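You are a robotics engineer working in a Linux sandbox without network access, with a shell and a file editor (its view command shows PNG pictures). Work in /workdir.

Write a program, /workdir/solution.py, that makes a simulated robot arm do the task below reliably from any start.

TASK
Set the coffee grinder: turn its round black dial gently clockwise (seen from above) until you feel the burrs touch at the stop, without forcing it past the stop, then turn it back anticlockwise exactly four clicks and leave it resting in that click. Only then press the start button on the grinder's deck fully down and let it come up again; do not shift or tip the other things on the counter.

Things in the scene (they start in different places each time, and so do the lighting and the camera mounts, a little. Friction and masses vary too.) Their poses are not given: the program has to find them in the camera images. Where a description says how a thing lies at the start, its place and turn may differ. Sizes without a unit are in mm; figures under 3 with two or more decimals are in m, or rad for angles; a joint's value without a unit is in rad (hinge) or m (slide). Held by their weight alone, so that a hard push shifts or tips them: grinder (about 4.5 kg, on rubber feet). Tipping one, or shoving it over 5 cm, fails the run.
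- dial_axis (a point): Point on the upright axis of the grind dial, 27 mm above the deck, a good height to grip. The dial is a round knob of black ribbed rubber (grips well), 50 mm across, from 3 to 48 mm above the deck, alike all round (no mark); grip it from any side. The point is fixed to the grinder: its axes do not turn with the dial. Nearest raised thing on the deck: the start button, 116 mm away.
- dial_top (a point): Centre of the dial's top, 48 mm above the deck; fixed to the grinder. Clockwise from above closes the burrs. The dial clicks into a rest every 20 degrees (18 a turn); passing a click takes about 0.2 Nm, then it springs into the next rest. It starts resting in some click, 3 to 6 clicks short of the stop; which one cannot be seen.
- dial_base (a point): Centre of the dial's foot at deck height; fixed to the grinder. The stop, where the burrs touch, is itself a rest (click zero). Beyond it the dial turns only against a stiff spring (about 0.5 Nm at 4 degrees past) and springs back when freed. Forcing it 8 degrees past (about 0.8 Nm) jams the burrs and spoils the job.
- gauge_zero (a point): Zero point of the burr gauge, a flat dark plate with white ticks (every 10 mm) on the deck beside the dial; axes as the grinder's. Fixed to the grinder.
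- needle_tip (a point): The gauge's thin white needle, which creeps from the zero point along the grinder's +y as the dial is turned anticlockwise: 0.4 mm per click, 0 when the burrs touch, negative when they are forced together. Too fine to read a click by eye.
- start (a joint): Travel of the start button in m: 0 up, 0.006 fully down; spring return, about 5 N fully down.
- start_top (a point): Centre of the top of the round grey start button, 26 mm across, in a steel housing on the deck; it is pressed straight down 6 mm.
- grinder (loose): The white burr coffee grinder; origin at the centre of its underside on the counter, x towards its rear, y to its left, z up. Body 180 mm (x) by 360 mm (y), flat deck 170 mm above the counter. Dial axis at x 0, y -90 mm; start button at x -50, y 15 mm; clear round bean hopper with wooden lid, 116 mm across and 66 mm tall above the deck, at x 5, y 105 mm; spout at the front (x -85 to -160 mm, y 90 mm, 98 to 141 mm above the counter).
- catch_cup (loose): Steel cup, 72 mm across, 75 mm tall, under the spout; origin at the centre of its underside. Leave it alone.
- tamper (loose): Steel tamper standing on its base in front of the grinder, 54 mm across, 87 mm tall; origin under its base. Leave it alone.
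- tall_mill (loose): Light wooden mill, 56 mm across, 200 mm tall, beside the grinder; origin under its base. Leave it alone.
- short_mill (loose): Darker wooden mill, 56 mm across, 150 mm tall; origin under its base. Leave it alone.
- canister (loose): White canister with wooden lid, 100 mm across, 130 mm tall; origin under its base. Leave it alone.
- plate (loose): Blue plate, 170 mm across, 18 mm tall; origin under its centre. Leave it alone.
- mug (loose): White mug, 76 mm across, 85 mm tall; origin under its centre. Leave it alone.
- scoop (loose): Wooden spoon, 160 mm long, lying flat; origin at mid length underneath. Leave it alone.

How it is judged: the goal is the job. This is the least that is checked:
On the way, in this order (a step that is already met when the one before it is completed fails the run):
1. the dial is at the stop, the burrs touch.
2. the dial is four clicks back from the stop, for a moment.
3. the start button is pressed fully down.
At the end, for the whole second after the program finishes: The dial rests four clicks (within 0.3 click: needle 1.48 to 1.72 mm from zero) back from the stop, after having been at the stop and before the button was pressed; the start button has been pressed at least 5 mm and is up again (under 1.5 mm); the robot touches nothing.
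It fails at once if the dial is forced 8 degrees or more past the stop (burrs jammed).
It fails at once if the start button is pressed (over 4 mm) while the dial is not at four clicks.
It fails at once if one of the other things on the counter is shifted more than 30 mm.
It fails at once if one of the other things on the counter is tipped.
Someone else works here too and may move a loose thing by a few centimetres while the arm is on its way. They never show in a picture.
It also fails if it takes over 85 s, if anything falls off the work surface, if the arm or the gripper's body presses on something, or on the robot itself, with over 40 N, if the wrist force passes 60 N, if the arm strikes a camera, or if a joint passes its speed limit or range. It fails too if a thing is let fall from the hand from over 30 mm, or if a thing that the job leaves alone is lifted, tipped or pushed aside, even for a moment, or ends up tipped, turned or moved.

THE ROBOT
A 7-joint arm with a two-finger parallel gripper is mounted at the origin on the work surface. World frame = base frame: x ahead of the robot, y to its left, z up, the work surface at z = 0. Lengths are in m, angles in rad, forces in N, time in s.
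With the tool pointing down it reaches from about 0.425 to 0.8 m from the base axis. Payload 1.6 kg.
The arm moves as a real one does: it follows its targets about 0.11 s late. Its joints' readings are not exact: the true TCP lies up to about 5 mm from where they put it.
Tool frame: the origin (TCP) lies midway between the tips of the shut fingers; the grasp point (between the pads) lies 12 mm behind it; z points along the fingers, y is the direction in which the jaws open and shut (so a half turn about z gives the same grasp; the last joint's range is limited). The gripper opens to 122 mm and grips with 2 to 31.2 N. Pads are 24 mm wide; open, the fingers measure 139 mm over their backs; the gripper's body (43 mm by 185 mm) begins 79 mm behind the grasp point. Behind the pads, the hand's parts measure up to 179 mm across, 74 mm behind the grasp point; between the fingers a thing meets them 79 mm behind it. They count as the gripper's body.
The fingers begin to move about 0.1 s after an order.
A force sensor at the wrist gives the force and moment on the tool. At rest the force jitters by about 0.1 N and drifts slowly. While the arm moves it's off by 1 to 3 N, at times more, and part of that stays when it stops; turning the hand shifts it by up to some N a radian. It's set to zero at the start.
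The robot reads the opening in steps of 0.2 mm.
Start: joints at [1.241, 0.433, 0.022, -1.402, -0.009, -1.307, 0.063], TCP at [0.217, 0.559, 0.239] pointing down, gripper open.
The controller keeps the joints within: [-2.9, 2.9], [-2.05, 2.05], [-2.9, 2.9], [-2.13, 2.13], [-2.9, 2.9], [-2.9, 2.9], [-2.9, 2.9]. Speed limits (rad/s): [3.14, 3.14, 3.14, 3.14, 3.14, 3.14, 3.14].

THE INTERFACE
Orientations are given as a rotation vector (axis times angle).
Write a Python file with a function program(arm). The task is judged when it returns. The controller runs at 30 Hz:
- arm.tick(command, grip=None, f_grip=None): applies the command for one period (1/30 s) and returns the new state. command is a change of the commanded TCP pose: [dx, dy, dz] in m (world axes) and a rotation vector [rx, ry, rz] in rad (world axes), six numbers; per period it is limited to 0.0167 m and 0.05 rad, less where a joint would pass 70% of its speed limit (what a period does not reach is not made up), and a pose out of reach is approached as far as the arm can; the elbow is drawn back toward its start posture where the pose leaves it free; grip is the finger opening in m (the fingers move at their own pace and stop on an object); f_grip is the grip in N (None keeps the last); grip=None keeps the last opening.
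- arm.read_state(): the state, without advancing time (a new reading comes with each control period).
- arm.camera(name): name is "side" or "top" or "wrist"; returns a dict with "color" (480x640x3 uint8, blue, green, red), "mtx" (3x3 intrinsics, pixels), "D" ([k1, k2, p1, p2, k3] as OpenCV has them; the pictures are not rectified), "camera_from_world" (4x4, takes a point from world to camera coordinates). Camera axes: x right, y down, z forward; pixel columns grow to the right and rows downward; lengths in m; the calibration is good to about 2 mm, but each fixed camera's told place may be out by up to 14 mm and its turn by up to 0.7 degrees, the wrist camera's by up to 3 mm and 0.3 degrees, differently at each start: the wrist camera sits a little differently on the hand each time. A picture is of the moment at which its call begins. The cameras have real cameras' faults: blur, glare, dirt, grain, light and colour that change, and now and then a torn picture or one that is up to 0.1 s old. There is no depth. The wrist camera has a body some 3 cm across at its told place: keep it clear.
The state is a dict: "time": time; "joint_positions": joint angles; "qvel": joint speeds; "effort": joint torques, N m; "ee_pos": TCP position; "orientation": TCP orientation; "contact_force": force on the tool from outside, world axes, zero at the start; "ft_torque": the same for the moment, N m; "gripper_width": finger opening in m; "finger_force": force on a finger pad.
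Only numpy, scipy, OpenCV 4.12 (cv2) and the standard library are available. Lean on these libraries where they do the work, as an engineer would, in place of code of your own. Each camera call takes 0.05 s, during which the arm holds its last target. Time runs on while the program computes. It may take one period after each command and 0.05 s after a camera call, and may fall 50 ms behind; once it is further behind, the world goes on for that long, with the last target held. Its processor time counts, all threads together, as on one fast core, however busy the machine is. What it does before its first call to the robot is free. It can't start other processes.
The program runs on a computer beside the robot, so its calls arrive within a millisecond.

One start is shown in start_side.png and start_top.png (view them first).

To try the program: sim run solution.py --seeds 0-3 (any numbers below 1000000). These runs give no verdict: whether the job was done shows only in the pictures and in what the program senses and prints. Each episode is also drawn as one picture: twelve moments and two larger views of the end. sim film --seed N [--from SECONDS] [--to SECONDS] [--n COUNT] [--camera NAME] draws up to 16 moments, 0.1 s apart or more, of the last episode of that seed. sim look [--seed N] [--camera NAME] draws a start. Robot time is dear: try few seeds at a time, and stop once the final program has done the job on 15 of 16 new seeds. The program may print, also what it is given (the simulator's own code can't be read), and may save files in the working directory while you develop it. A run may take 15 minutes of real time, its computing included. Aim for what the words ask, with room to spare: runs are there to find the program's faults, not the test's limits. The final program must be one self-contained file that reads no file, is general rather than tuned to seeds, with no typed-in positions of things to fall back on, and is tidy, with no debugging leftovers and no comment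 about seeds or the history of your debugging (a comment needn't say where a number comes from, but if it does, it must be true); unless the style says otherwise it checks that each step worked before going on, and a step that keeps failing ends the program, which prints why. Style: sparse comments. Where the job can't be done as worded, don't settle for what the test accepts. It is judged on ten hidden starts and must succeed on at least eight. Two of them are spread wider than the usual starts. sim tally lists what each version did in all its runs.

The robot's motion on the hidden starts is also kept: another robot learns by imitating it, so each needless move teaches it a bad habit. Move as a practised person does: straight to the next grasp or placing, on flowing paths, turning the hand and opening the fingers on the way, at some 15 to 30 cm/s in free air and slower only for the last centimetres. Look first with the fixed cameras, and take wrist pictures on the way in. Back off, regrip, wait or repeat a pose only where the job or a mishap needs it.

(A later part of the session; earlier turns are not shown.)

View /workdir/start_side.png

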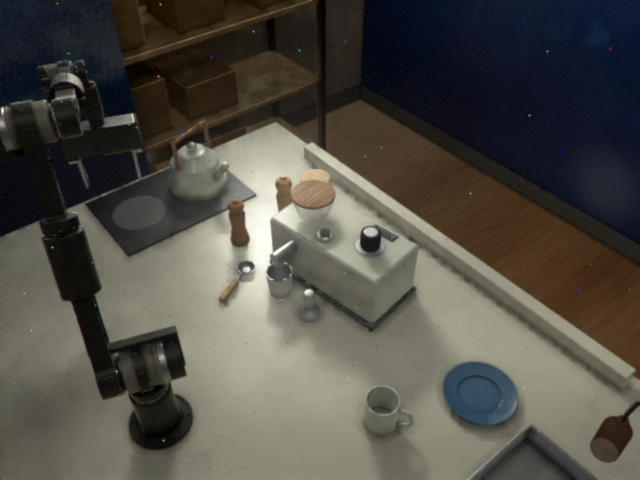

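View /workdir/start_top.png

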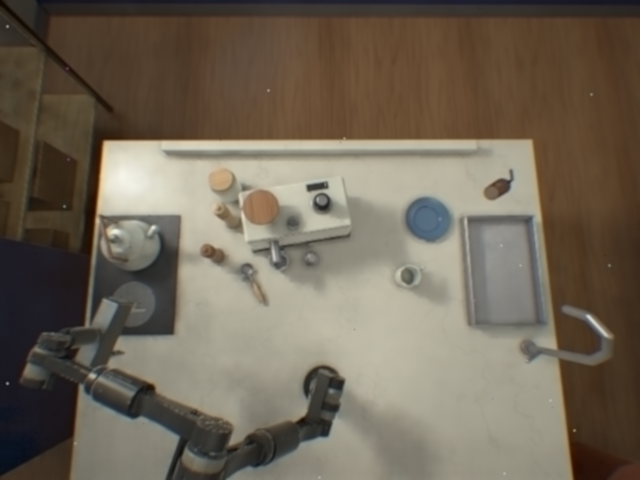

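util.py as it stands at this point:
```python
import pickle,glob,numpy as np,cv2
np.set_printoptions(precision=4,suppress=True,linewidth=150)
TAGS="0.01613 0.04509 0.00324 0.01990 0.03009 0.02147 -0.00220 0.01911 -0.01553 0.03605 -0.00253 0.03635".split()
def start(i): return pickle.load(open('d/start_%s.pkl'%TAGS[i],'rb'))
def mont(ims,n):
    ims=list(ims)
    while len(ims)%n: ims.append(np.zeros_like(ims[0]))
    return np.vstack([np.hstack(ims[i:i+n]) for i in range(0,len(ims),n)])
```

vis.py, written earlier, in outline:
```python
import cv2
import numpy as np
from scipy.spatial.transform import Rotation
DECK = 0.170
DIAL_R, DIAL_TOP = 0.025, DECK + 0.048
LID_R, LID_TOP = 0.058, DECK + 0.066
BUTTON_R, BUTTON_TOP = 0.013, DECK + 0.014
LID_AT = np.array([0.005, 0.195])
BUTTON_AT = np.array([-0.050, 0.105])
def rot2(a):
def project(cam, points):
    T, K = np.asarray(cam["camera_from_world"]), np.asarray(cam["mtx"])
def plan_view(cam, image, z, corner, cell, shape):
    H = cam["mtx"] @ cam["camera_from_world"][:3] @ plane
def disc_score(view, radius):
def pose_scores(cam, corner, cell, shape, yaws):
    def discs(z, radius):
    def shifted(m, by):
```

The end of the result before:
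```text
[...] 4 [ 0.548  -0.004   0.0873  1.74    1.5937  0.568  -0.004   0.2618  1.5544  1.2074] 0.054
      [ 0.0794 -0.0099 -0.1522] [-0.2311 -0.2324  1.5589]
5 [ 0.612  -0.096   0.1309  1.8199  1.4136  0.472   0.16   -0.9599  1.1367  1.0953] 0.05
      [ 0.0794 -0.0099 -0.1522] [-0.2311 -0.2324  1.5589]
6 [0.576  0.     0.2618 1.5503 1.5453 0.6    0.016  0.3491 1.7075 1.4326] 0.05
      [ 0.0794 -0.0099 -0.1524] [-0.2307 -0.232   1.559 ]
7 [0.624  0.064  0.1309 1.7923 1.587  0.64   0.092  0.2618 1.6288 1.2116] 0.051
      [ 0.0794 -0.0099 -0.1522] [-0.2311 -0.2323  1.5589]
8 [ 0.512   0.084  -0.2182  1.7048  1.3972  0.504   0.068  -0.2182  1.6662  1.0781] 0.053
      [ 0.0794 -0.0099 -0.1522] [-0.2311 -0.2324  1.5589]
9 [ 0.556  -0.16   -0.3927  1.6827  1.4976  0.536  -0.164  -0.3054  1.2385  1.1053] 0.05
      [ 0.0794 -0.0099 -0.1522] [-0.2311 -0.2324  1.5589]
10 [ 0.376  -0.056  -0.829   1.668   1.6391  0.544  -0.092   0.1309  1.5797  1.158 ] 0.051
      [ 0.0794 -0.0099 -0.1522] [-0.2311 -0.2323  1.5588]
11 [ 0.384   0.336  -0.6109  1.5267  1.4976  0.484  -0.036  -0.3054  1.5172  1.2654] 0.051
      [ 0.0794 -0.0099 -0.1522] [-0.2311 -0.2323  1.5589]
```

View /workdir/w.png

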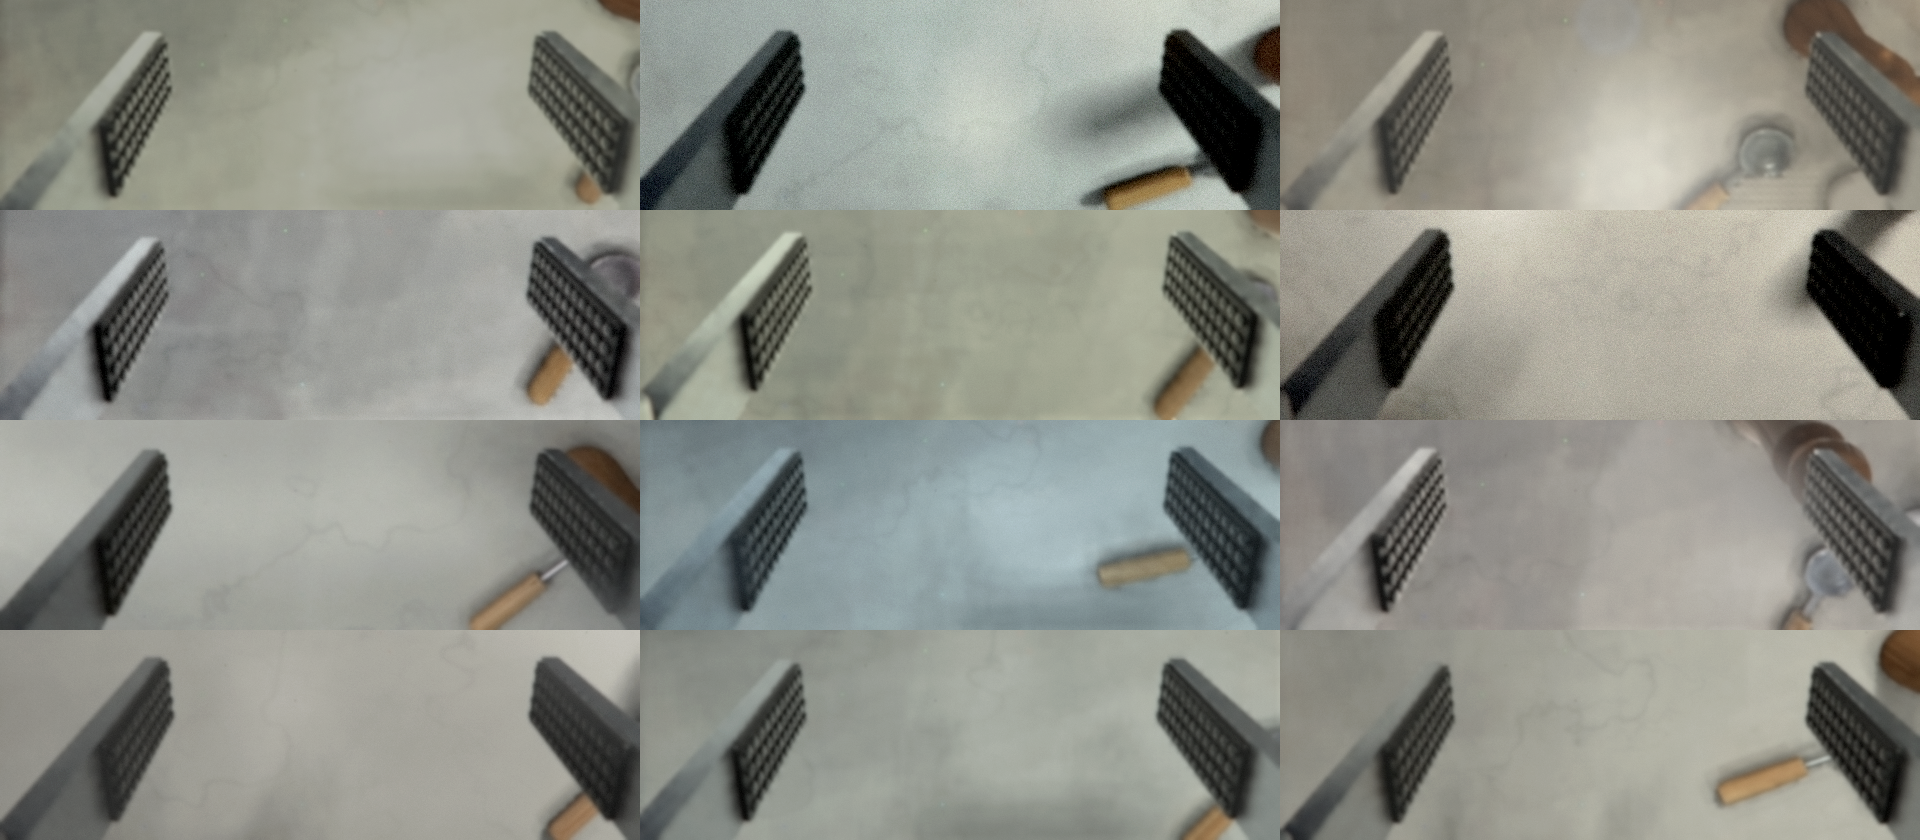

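```bash
cd /workdir; cat vis.py > e1.py; cat >> e1.py <<'E'
import pickle
def down(yaw): return Rotation.from_euler('z',yaw)*Rotation.from_euler('x',np.pi)
def program(arm):
    s=arm.read_state(); print(s['ee_pos'],s['orientation'])
    p=s['ee_pos'].copy(); R=Rotation.from_rotvec(s['orientation'])
    o=find([arm.camera('top'),arm.camera('side')]); d=o[:,:2].mean(0); print(o)
    log=[];pics=[]
    def go(q,yaw,T,every=0,grip=None):
        nonlocal p,R
        n=int(T*30); dp=np.array(q)-p; dr=(down(yaw)*R.inv()).as_rotvec()
        u=np.linspace(0,1,n+1); u=np.diff(u*u*(3-2*u))
        for i,k in enumerate(u):
            p=p+k*dp
            s=arm.tick(np.r_[dp,dr]*k,grip); log.append((p,s))
            if every and i%every==every-1: pics.append((arm.camera('wrist'),s))
        R=down(yaw)
        for i in range(10): s=arm.tick(np.zeros(6)); log.append((p,s))
        pics.append((arm.camera('wrist'),s)); print(len(pics)-1,p-s['ee_pos'],(R*Rotation.from_rotvec(s['orientation']).inv()).as_rotvec(),s['contact_force'],s['ft_torque'],s['joint_positions'])
    np.set_printoptions(precision=4,suppress=True,linewidth=200)
    go([.26,.52,.32],1.2,.8)
    go([*d,.31],1.2,3,9)
    go([*d,.25],1.2,.6)
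    go([*d,.25],0,1.2)
    go([*(d+BUTTON_AT),.26],0,1,grip=0)
    go([*(d+BUTTON_AT),.22],0,.6)
    pics.append((arm.camera('side'),s))
    pickle.dump((log,pics),open('d/e1.pkl','wb'))
E
sim run e1.py --seeds 3; python3 - <<'E'
from util import *
log,pics=pickle.load(open('d/e1.pkl','rb'))
cv2.imwrite('w.png',mont([p[0]['color'] for p in pics[5:]],3))
E
```

View /workdir/w.png

```text
seed 3: ran (11.45 s)
  peaks (forces smoothed over 0.04 s; joint_speed as a share of its limit): {'wrist_N': 2.88, 'joint_speed': 0.46}
  printed:
    [0.21498346 0.56115063 0.23214511] [ 2.59160515  1.77521498 -0.01462808]
    [[ 0.56       -0.06       -0.04363323  1.72414458  1.62580967]
     [ 0.564      -0.068      -0.04363323  1.77193642  1.44971383]]
    0 [-0.0031  0.0032 -0.006 ] [-0.0031  0.0068  0.0038] [ 0.1764 -0.1056  0.2025] [ 0.0033 -0.0125 -0.006 ] [ 1.1537  0.3588  0.0083 -1.2932 -0.008  -1.484  -0.0341]
    11 [-0.002   0.0042 -0.0056] [-0.0056  0.0054  0.004 ] [ 0.4226 -0.2168  0.5993] [-0.0037  0.0003  0.0012] [ 0.0678  0.3727 -0.1969 -1.3166  0.0779 -1.4546 -1.3206]
    12 [-0.0019  0.0017 -0.0071] [-0.0055  0.0085  0.    ] [0.0775 0.0439 0.5102] [0.0018 0.0038 0.0036] [ 0.0386  0.3818 -0.1423 -1.4441  0.0612 -1.3116 -1.3088]
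    13 [-0.0011  0.0015 -0.0023] [0.0054 0.0001 0.0006] [ 0.059  -0.6289  0.8082] [ 0.0068  0.0008 -0.007 ] [ 0.12    0.4104 -0.2543 -1.4318  0.0985 -1.3117 -0.1387]
    14 [-0.0017  0.0004 -0.0063] [ 0.0055  0.0075 -0.0026] [ 0.3353 -0.518   0.3686] [ 0.0046  0.0067 -0.0055] [ 0.2625  0.2743 -0.1487 -1.57    0.0351 -1.2935  0.1073]
    15 [-0.0019  0.0017 -0.0066] [0.0049 0.0084 0.0002] [ 0.1442 -0.731   0.5071] [ 0.0039 -0.0051 -0.0042] [ 0.2362  0.2944 -0.1185 -1.644   0.0305 -1.1976  0.1121]
seed 3 drawn, picture: /workdir/pics/film_13_3.png
1 run
```

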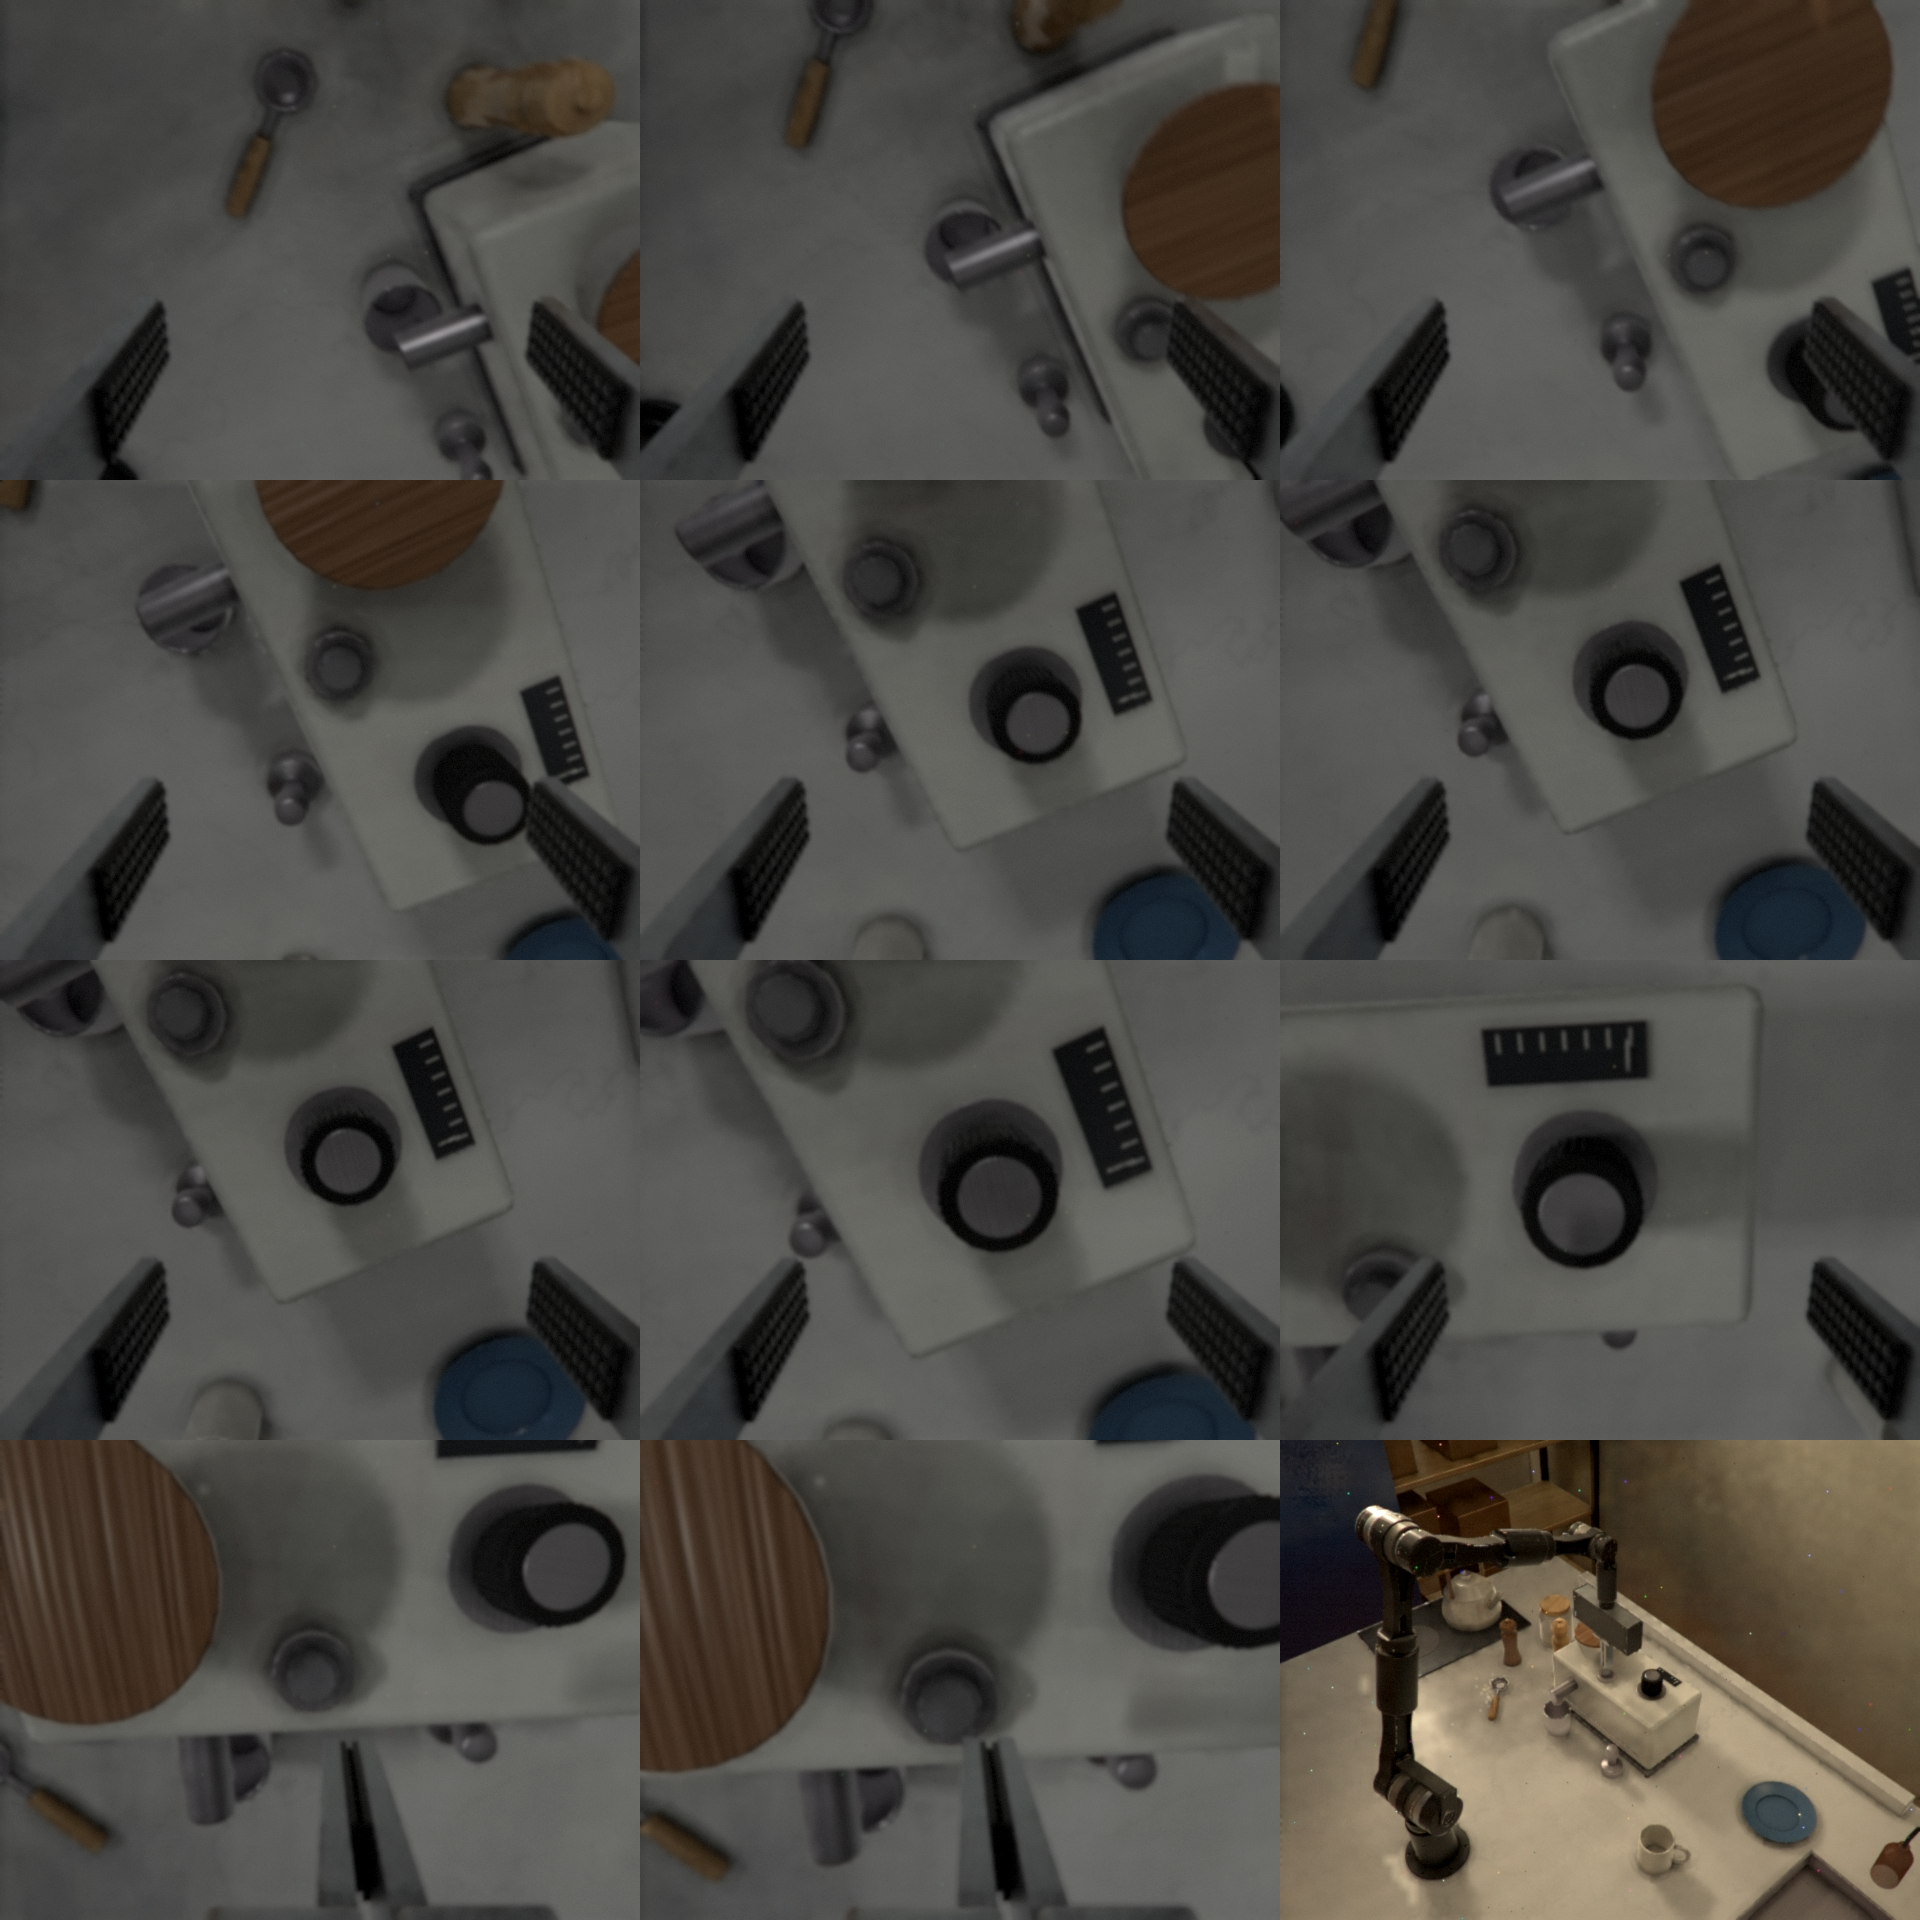

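```bash
cd /workdir; cat >> util.py <<'E'
def plot(series,fn,W=1500,H=230):
    ims=[]
    for name,x,Y in series:
        x=np.asarray(x,float);Y=np.asarray(Y,float).reshape(len(x),-1); im=np.full((H,W,3),255,np.uint8)
        lo,hi=Y.min(),Y.max()+1e-9
        fx=lambda v:60+(v-x.min())/(np.ptp(x)+1e-9)*(W-80); fy=lambda v:H-20-(v-lo)/(hi-lo)*(H-35)
        def ticks(a,b,n):
            st=10**np.floor(np.log10((b-a)/n)); st*=min(k for k in (1,2,5,10) if (b-a)/st/k<=n); return np.arange(np.ceil(a/st),b/st)*st
        for v in ticks(lo,hi,8): cv2.line(im,(60,int(fy(v))),(W,int(fy(v))),(215,)*3); cv2.putText(im,'%.4g'%v,(2,int(fy(v))+4),0,.4,(0,0,0))
        for v in ticks(x.min(),x.max(),25): cv2.line(im,(int(fx(v)),0),(int(fx(v)),H-20),(215,)*3); cv2.putText(im,'%.4g'%v,(int(fx(v))-8,H-5),0,.4,(0,0,0))
        for y,c in zip(Y.T,[(0,0,220),(0,150,0),(220,0,0),(0,0,0),(200,0,200),(0,180,220),(180,180,0)]*3):
            cv2.polylines(im,[np.c_[fx(x),fy(y)].astype(np.int32)],False,c,1,cv2.LINE_AA)
        cv2.putText(im,name,(70,14),0,.5,(0,0,0)); ims.append(im)
    cv2.imwrite(fn,np.vstack(ims))
E
python3 - <<'E'
from util import *
from vis import *
log,pics=pickle.load(open('d/e1.pkl','rb'))
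t=[s['time'] for p,s in log]
plot([('pos',t,[s['ee_pos'] for p,s in log]),('err mm',t[3:],[(log[i][1]['ee_pos']-log[i-3][0])*1e3 for i in range(3,len(log))]),('F',t,[s['contact_force'] for p,s in log]),('T',t,[s['ft_torque'] for p,s in log])],'p.png')
ims=[]
for k in (8,11,12,13,14,15):
    c=pics[k][0]
    v=plan_view(c,c['color'],DECK,(0.45,-0.17),0.0004,(560,640)); ims.append(cv2.convertScaleAbs(v,alpha=2.2))
cv2.imwrite('w.png',mont(ims,3))
E
```

View /workdir/w.png

View /workdir/p.png

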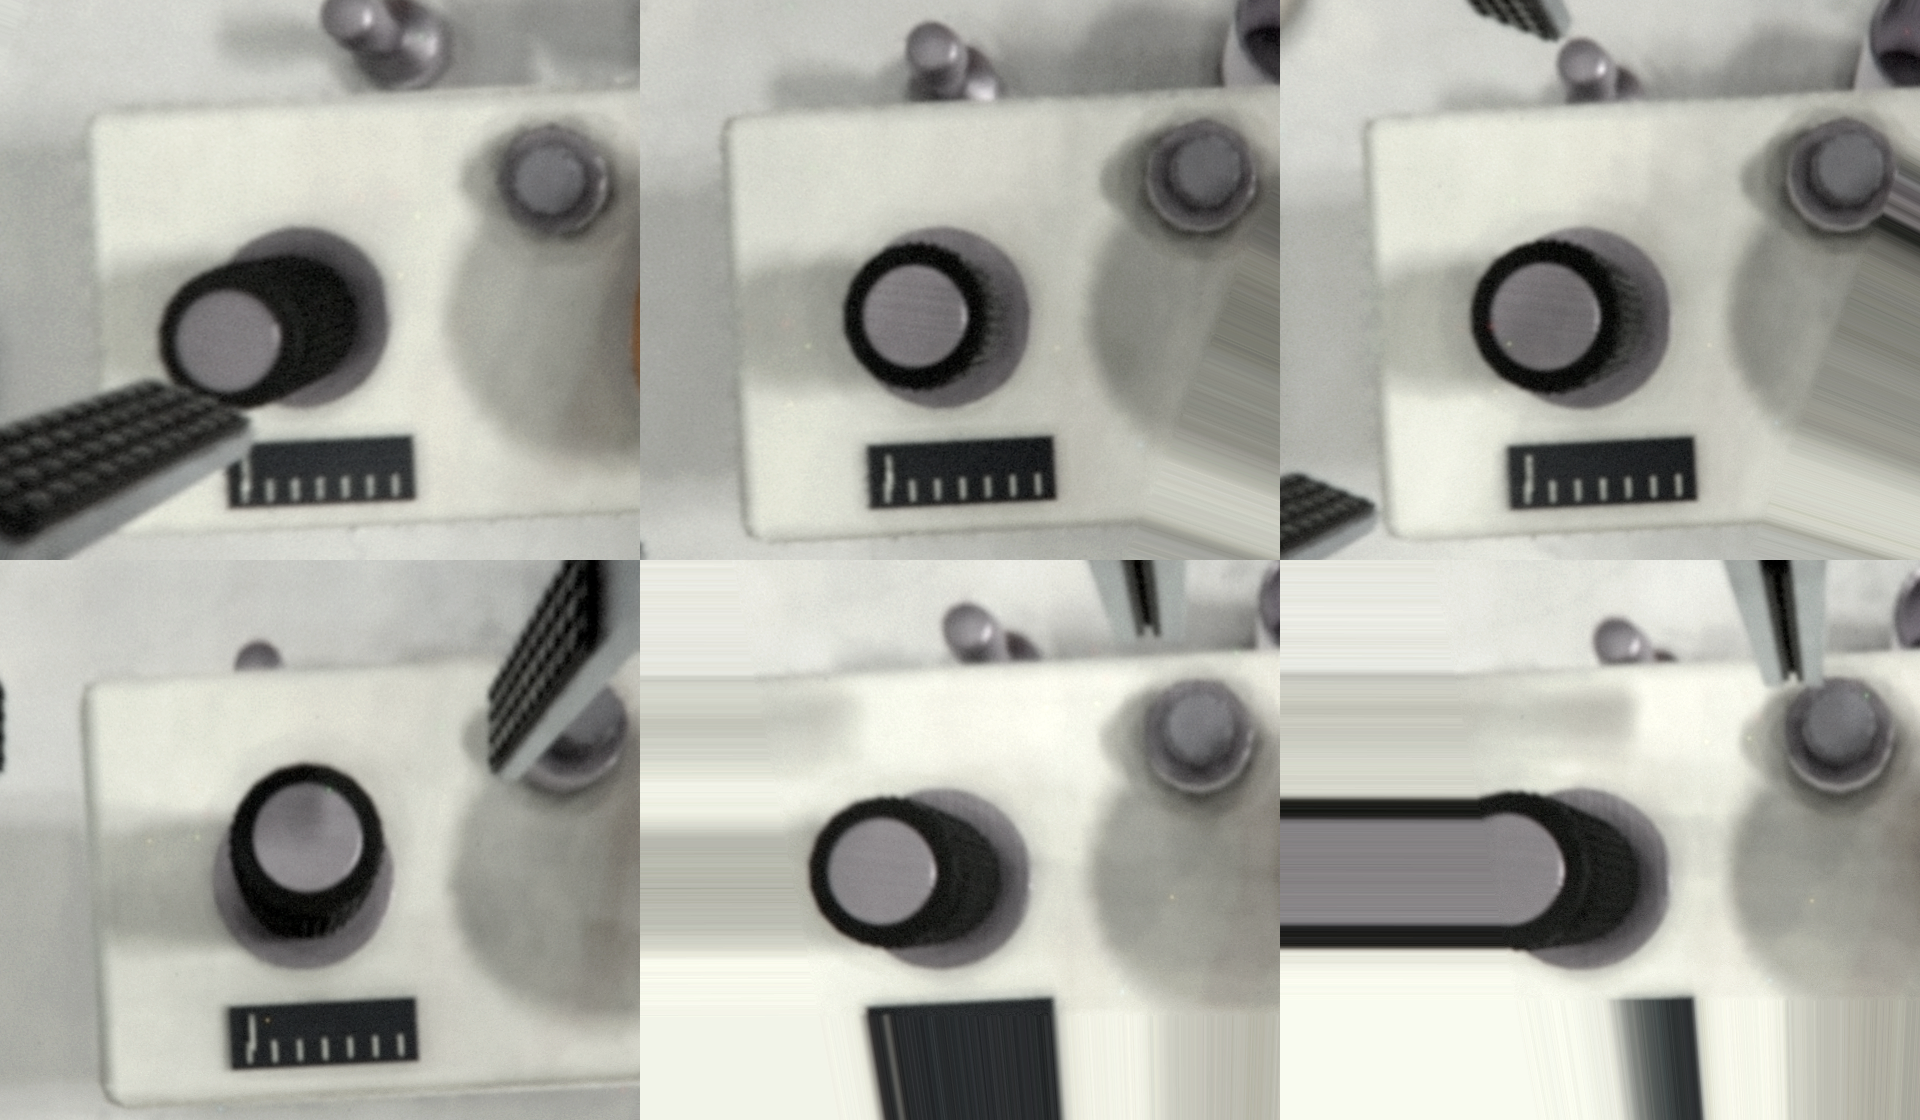

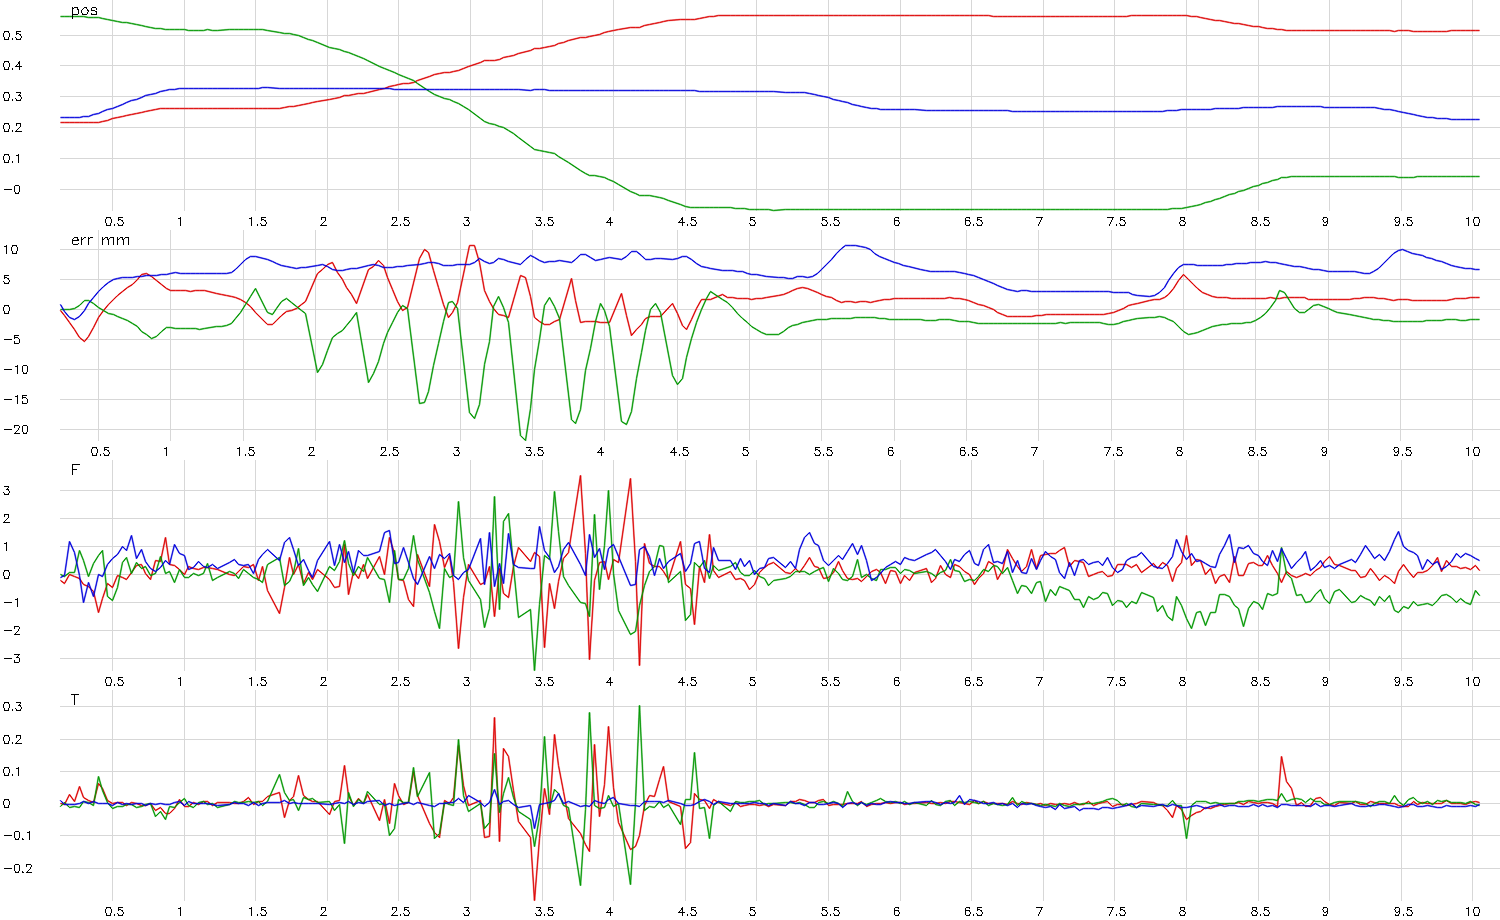

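```bash
cd /workdir; cat > vis.py <<'E'
"""Zero the grinder's dial by feel, back it off four clicks, then press start."""
from collections import deque

import cv2
import numpy as np
from scipy.interpolate import BSpline
from scipy.spatial.transform import Rotation

cv2.setNumThreads(1)

# The grinder's pose is [x, y, z, yaw] of the dial's foot; its parts are placed from there.
DECK_Z = 0.170
DIAL_R, DIAL_H, CAP_R, FOOT_R = 0.025, 0.048, 0.0175, 0.036
LID_AT, LID_R, LID_H = np.array([0.005, 0.195]), 0.058, 0.066
BUTTON_AT, HOUSING_R, HOUSING_H = np.array([-0.050, 0.105]), 0.022, 0.006
BUTTON_H, BUTTON_TRAVEL = 0.016, 0.006
GAUGE_AT, GAUGE_HALF = np.array([0.062, 0.005]), np.array([0.0125, 0.037])


class Failure(Exception):
    pass


def rot2(angle):
    c, s = np.cos(angle), np.sin(angle)
    return np.array([[c, -s], [s, c]])


# ---------------------------------------------------------------- seeing

class Picture:
    """The blue channel, in which wood and rubber are both dark against the deck."""

    def __init__(self, shot):
        blue = cv2.medianBlur(np.ascontiguousarray(shot["color"][:, :, 0]), 3)
        K = np.asarray(shot["mtx"], float)
        if np.any(shot["D"]):
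            blue = cv2.undistort(blue, K, np.asarray(shot["D"], float))
        self.image = cv2.GaussianBlur(blue.astype(np.float32), (0, 0), 0.8)
        T = np.asarray(shot["camera_from_world"], float)
        self.P = K @ T[:3]
        self.eye = np.linalg.inv(T)[:3, 3]

    def project(self, pose, points):
        world = np.c_[points[:, :2] @ rot2(pose[3]).T, points[:, 2]] + pose[:3]
        h = world @ self.P[:, :3].T + self.P[:, 3]
        return h[:, :2] / h[:, 2:]


class PoseGrid:
    """Candidate poses of the grinder, scored by its dark parts."""
    CELL = 0.004

    def __init__(self, centre, half, yaws):
        self.corner = np.asarray(centre) - half
        self.size = tuple(int(2 * h / self.CELL) for h in half[::-1])
        self.yaws = yaws

    def dark_discs(self, picture, height, radius):
        plane = np.array([[0, self.CELL, self.corner[0]], [self.CELL, 0, self.corner[1]],
                          [0, 0, DECK_Z + height], [0, 0, 1]])
        view = cv2.warpPerspective(picture.image, picture.P @ plane, self.size,
                                   flags=cv2.INTER_LINEAR | cv2.WARP_INVERSE_MAP,
                                   borderMode=cv2.BORDER_REPLICATE)
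        view = np.log(view + 15)
        gu, gv = cv2.Sobel(view, -1, 1, 0), cv2.Sobel(view, -1, 0, 1)
        norm = cv2.magnitude(gu, gv)
        norm += 2 * norm.mean() + 1e-6
        n = int(radius / self.CELL) + 3
        v, u = np.mgrid[-n:n + 1, -n:n + 1].astype(np.float32)
        r = np.hypot(u, v) + 1e-6
        ring = np.exp(-(r - radius / self.CELL) ** 2)
        ring /= ring.sum() * r
        score = cv2.filter2D(gu / norm, -1, ring * u) + cv2.filter2D(gv / norm, -1, ring * v)
        return np.maximum(score, 0)

    def shifted(self, score, by):
        M = np.array([[1, 0, by[1] / self.CELL], [0, 1, by[0] / self.CELL]])
        return cv2.warpAffine(score, M, self.size, flags=cv2.INTER_NEAREST | cv2.WARP_INVERSE_MAP)

    def scores(self, picture, with_lid):
        dial = (self.dark_discs(picture, DIAL_H - 0.004, DIAL_R)
                + self.dark_discs(picture, 0.004, DIAL_R)) / 2
        gauge = self.dark_discs(picture, 0, GAUGE_HALF[0])
        button = cv2.dilate(self.dark_discs(picture, HOUSING_H, 0.85 * HOUSING_R), None)
        lid = cv2.dilate(self.dark_discs(picture, LID_H, LID_R), None) if with_lid else None
        end = np.array([0, GAUGE_HALF[1] - GAUGE_HALF[0]])
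        volume = []
        for yaw in self.yaws:
            R = rot2(yaw)
            plate = np.min([self.shifted(gauge, R @ (GAUGE_AT + k * end)) for k in (-1, 0, 1)], 0)
            score = dial * (plate + 0.05) * (self.shifted(button, R @ BUTTON_AT) + 0.2)
            volume.append(score * self.shifted(lid, R @ LID_AT) if with_lid else score)
        return np.array(volume)

    def best(self, volume):
        k, i, j = np.unravel_index(volume.argmax(), volume.shape)
        return np.r_[self.corner + self.CELL * np.array([i, j]), DECK_Z, self.yaws[k]]


def locate_from_afar(pictures):
    """Rough pose on which the fixed cameras agree within their calibration error, or None."""
    grid = PoseGrid((0.58, 0.0), np.array([0.32, 0.50]), np.radians(np.arange(-90, 91, 3)))
    volumes = [grid.scores(picture, with_lid=True) for picture in pictures]
    slack = np.ones((11, 11), np.uint8)
    joint = sum(np.array([cv2.dilate(layer, slack) for layer in v]) for v in volumes)
    joint = np.maximum.reduce([joint, np.roll(joint, 1, 0), np.roll(joint, -1, 0)])
    if joint.max() < 0.005:
        return None
    near = joint > 0.8 * joint.max()
    volumes = [v * near for v in volumes]
    return np.average([grid.best(v) for v in volumes], 0, [v.max() for v in volumes])


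def outline(pose, eye):
    """Points on the deck's visible edges, and the directions from dark to light there."""
    eye = np.r_[rot2(-pose[3]) @ (eye[:2] - pose[:2]), eye[2] - pose[2]]
    towards = eye[:2] / np.linalg.norm(eye[:2])

    def circle(centre, radius, height, count, sign=1):
        a = np.linspace(0, 2 * np.pi, count, endpoint=False)
        out = np.c_[np.cos(a), np.sin(a), 0 * a]
        return np.c_[np.r_[centre, height] + radius * out, sign * out]

    rim = circle((0, 0), DIAL_R - 0.0005, DIAL_H - 0.002, 40)
    foot = circle((0, 0), FOOT_R, 0.001, 40)
    edges = [circle((0, 0), CAP_R, DIAL_H, 36, -1),
             rim[rim[:, 3:5] @ towards < 0], foot[foot[:, 3:5] @ towards > -0.2],
             circle(BUTTON_AT, HOUSING_R, HOUSING_H, 28), circle(LID_AT, LID_R, LID_H - 0.002, 40)]
    for across, count in ((np.array([1, 0]), 14), (np.array([0, 1]), 6)):
        for side in (-1, 1):
            edges += [np.r_[GAUGE_AT + GAUGE_HALF * (side * across + t * across[::-1]), 0.001,
                            side * across, 0] for t in np.linspace(-0.8, 0.8, count)]
    edges = np.vstack(edges)
    return edges[:, :3], edges[:, 3:]


def fit_outline(picture, pose):
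    """Draw the model onto the picture's edges; returns the pose and the number of matches."""
    points, normals = outline(pose, picture.eye)
    pose, swell = pose.copy(), 0.0
    height, width = picture.image.shape
    for reach in (16, 10, 6, 4):
        at = picture.project(pose, points)
        along = picture.project(pose, points + 1e-4 * np.cross(normals, [0, 0, 1])) - at
        across = np.c_[along[:, 1], -along[:, 0]] / np.linalg.norm(along, axis=1)[:, None]
        steps = np.arange(-reach, reach + 0.1, 0.5)
        lines = (at[:, None] + steps[:, None] * across[:, None]).astype(np.float32)
        profile = cv2.remap(picture.image, lines, None, cv2.INTER_LINEAR)
        slope = cv2.GaussianBlur(np.gradient(profile, axis=1), (9, 1), 2)
        peak, strength = slope.argmax(1), slope.max(1)
        seen = np.all((lines > 1) & (lines < [width - 2, height - 2]), (1, 2))
        seen &= (peak > 0) & (peak < len(steps) - 1)
        if seen.sum() < 20:
            return pose, 0
        seen &= strength > 0.2 * np.percentile(strength[seen], 75)
        # The last unknown is how far blur and glare swell the dark parts, in pixels.
        J = np.column_stack([((picture.project(pose + d, points) - at) * across).sum(1) / 1e-4
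                             for d in 1e-4 * np.eye(4)] + [np.ones(len(at))])[seen]
        offset, step = steps[peak[seen]] - swell, np.zeros(5)
        damping = np.diag([1e3, 1e3, 3e4, 10, 1])
        for _ in range(6):
            weight = 1 / (1 + ((offset - J @ step) / (reach / 4)) ** 2)
            step = np.linalg.solve(J.T * weight @ J + damping, J.T * weight @ offset)
        pose, swell = pose + step[:4], swell + step[4]
    return pose, int(np.sum(np.abs(offset - J @ step) < 1.5))


def locate_from_near(picture, guess):
    """Exact pose from a wrist picture, or None; the grinder may have been moved since the guess."""
    grid = PoseGrid(guess[:2], np.array([0.18, 0.18]), guess[3] + np.radians(np.arange(-30, 31, 3)))
    pose, matches = fit_outline(picture, grid.best(grid.scores(picture, with_lid=False)))
    return pose if matches >= 70 and abs(pose[2] - DECK_Z) < 0.025 else None
E
cat > tv.py <<'E'
from util import *
from vis import *
import time
ims=[]
for i in range(12):
    s=start(i);t=time.process_time()
    P=[Picture(s[n][0]) for n in ('top','side')]
    p=locate_from_afar(P);t=time.process_time()-t
    grid = PoseGrid((0.58, 0.0), np.array([0.32, 0.50]), np.radians(np.arange(-90, 91, 3)));o=[]
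    for q in P:
        v=grid.scores(q,True);k,a,b=np.unravel_index(v.argmax(),v.shape);m=v.max(0); m[max(a-10,0):a+11,max(b-10,0):b+11]=0
        o+=[*(grid.best(v)-p)[[0,1,3]],v.max(),m.max()]
    print(i,p,np.array(o),round(t,2))
log,pics=pickle.load(open('d/e1.pkl','rb'))
g=np.array([.58,-.04,.17,0])
for k in range(4,16):
    t=time.process_time();q=Picture(pics[k][0])
    grid = PoseGrid(g[:2], np.array([0.18, 0.18]), g[3] + np.radians(np.arange(-30, 31, 3)))
    p,n=fit_outline(q,grid.best(grid.scores(q,False)));print(k,p,n,round(time.process_time()-t,3))
    im=cv2.convertScaleAbs(pics[k][0]['color'],alpha=2)
    for u in q.project(p,outline(p,q.eye)[0]): cv2.circle(im,tuple(np.round(u).astype(int)),1,(0,0,255),-1)
    ims.append(im)
cv2.imwrite('w.png',mont(ims[3:],3))
print([(round(s['time'],2),round(s['gripper_width'],4)) for p,s in log if 0.001<s['gripper_width']<.1215])
E
python3 tv.py
```

View /workdir/w.png

```text
0 [ 0.578  -0.0663  0.17   -0.3142] [ 0.014   0.0023  0.      0.0702  0.0065 -0.01   -0.0017  0.      0.098   0.0047] 0.19
1 [ 0.548  -0.1537  0.17    0.3069] [-0.004   0.0137 -0.0451  0.1034  0.0051  0.004  -0.0223 -0.0451  0.0491  0.0053] 0.16
2 [0.5143 0.0675 0.17   0.1047] [-0.0023 -0.0035 -0.      0.1006  0.0079  0.0057  0.0085 -0.      0.0407  0.0043] 0.12
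3 [ 0.5816 -0.0552  0.17    0.0424] [-0.0016  0.0032 -0.0424  0.1001  0.0041  0.0024 -0.0048  0.0623  0.0682  0.0051] 0.12
4 [ 0.5653 -0.0013  0.17    0.2262] [-0.0013  0.0013 -0.0168  0.0951  0.006   0.0027 -0.0027  0.0356  0.0448  0.005 ] 0.12
5 [ 0.6282 -0.0918  0.17    0.2105] [-0.0002 -0.0002 -0.0011  0.0926  0.0059  0.0078  0.3438  0.9414  0.0034  0.0032] 0.12
6 [0.5851 0.006  0.17   0.2816] [-0.0091 -0.006  -0.0198  0.069   0.0055  0.0189  0.01    0.085   0.0508  0.0097] 0.11
7 [0.64   0.0814 0.17   0.2094] [ 0.     -0.0054  0.      0.0598  0.0072  0.      0.0066  0.      0.0497  0.0046] 0.12
8 [ 0.5085  0.077   0.17   -0.2094] [ 0.0035  0.007   0.      0.0925  0.0073 -0.0045 -0.009   0.      0.0713  0.0053] 0.12
9 [ 0.5739 -0.1556  0.17   -0.3034] [ 0.0021 -0.0004 -0.0108  0.0719  0.0103 -0.0299 -0.0004 -0.0108  0.0226  0.0041] 0.12
10 [ 0.544  -0.1033  0.17    0.1274] [-0.     -0.0087 -0.0227  0.0874  0.0098 -0.      0.0113  0.0297  0.0669  0.0043] 0.13
11 [ 0.4711 -0.0436  0.17   -0.3142] [-0.0111 -0.0044  0.      0.0393  0.0113  0.0089  0.0036  0.      0.0492  0.0037] 0.12
4 [ 0.408   0.008   0.17   -0.3665] 0 0.011
5 [0.511  0.0676 0.1623 0.5151] 25 0.013
6 [ 0.5549 -0.0075  0.1569 -0.4325] 23 0.013
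7 [ 0.5775 -0.0506  0.1667  0.0481] 65 0.013
8 [ 0.5769 -0.0494  0.1698  0.0457] 131 0.012
9 [ 0.5773 -0.0498  0.1689  0.0452] 119 0.013
10 [ 0.5772 -0.0496  0.169   0.0532] 122 0.012
11 [ 0.5773 -0.0496  0.1689  0.0505] 118 0.012
12 [ 0.5775 -0.0493  0.1693  0.0513] 116 0.012
13 [ 0.5777 -0.0489  0.1699  0.0494] 116 0.012
14 [ 0.5776 -0.0494  0.1697  0.0437] 109 0.012
15 [ 0.5793 -0.0437  0.1671  0.1383] 25 0.012
[(7.87, 0.1197), (7.9, 0.1153), (7.93, 0.1098), (7.97, 0.1037), (8.0, 0.0974), (8.03, 0.0911), (8.07, 0.0846), (8.1, 0.0781), (8.13, 0.0716), (8.17, 0.0651), (8.2, 0.0586), (8.23, 0.0521), (8.27, 0.0456), (8.3, 0.0391), (8.33, 0.0323), (8.37, 0.0258), (8.4, 0.0193), (8.43, 0.0128), (8.47, 0.0067), (8.5, 0.0034), (8.53, 0.0017)]
```

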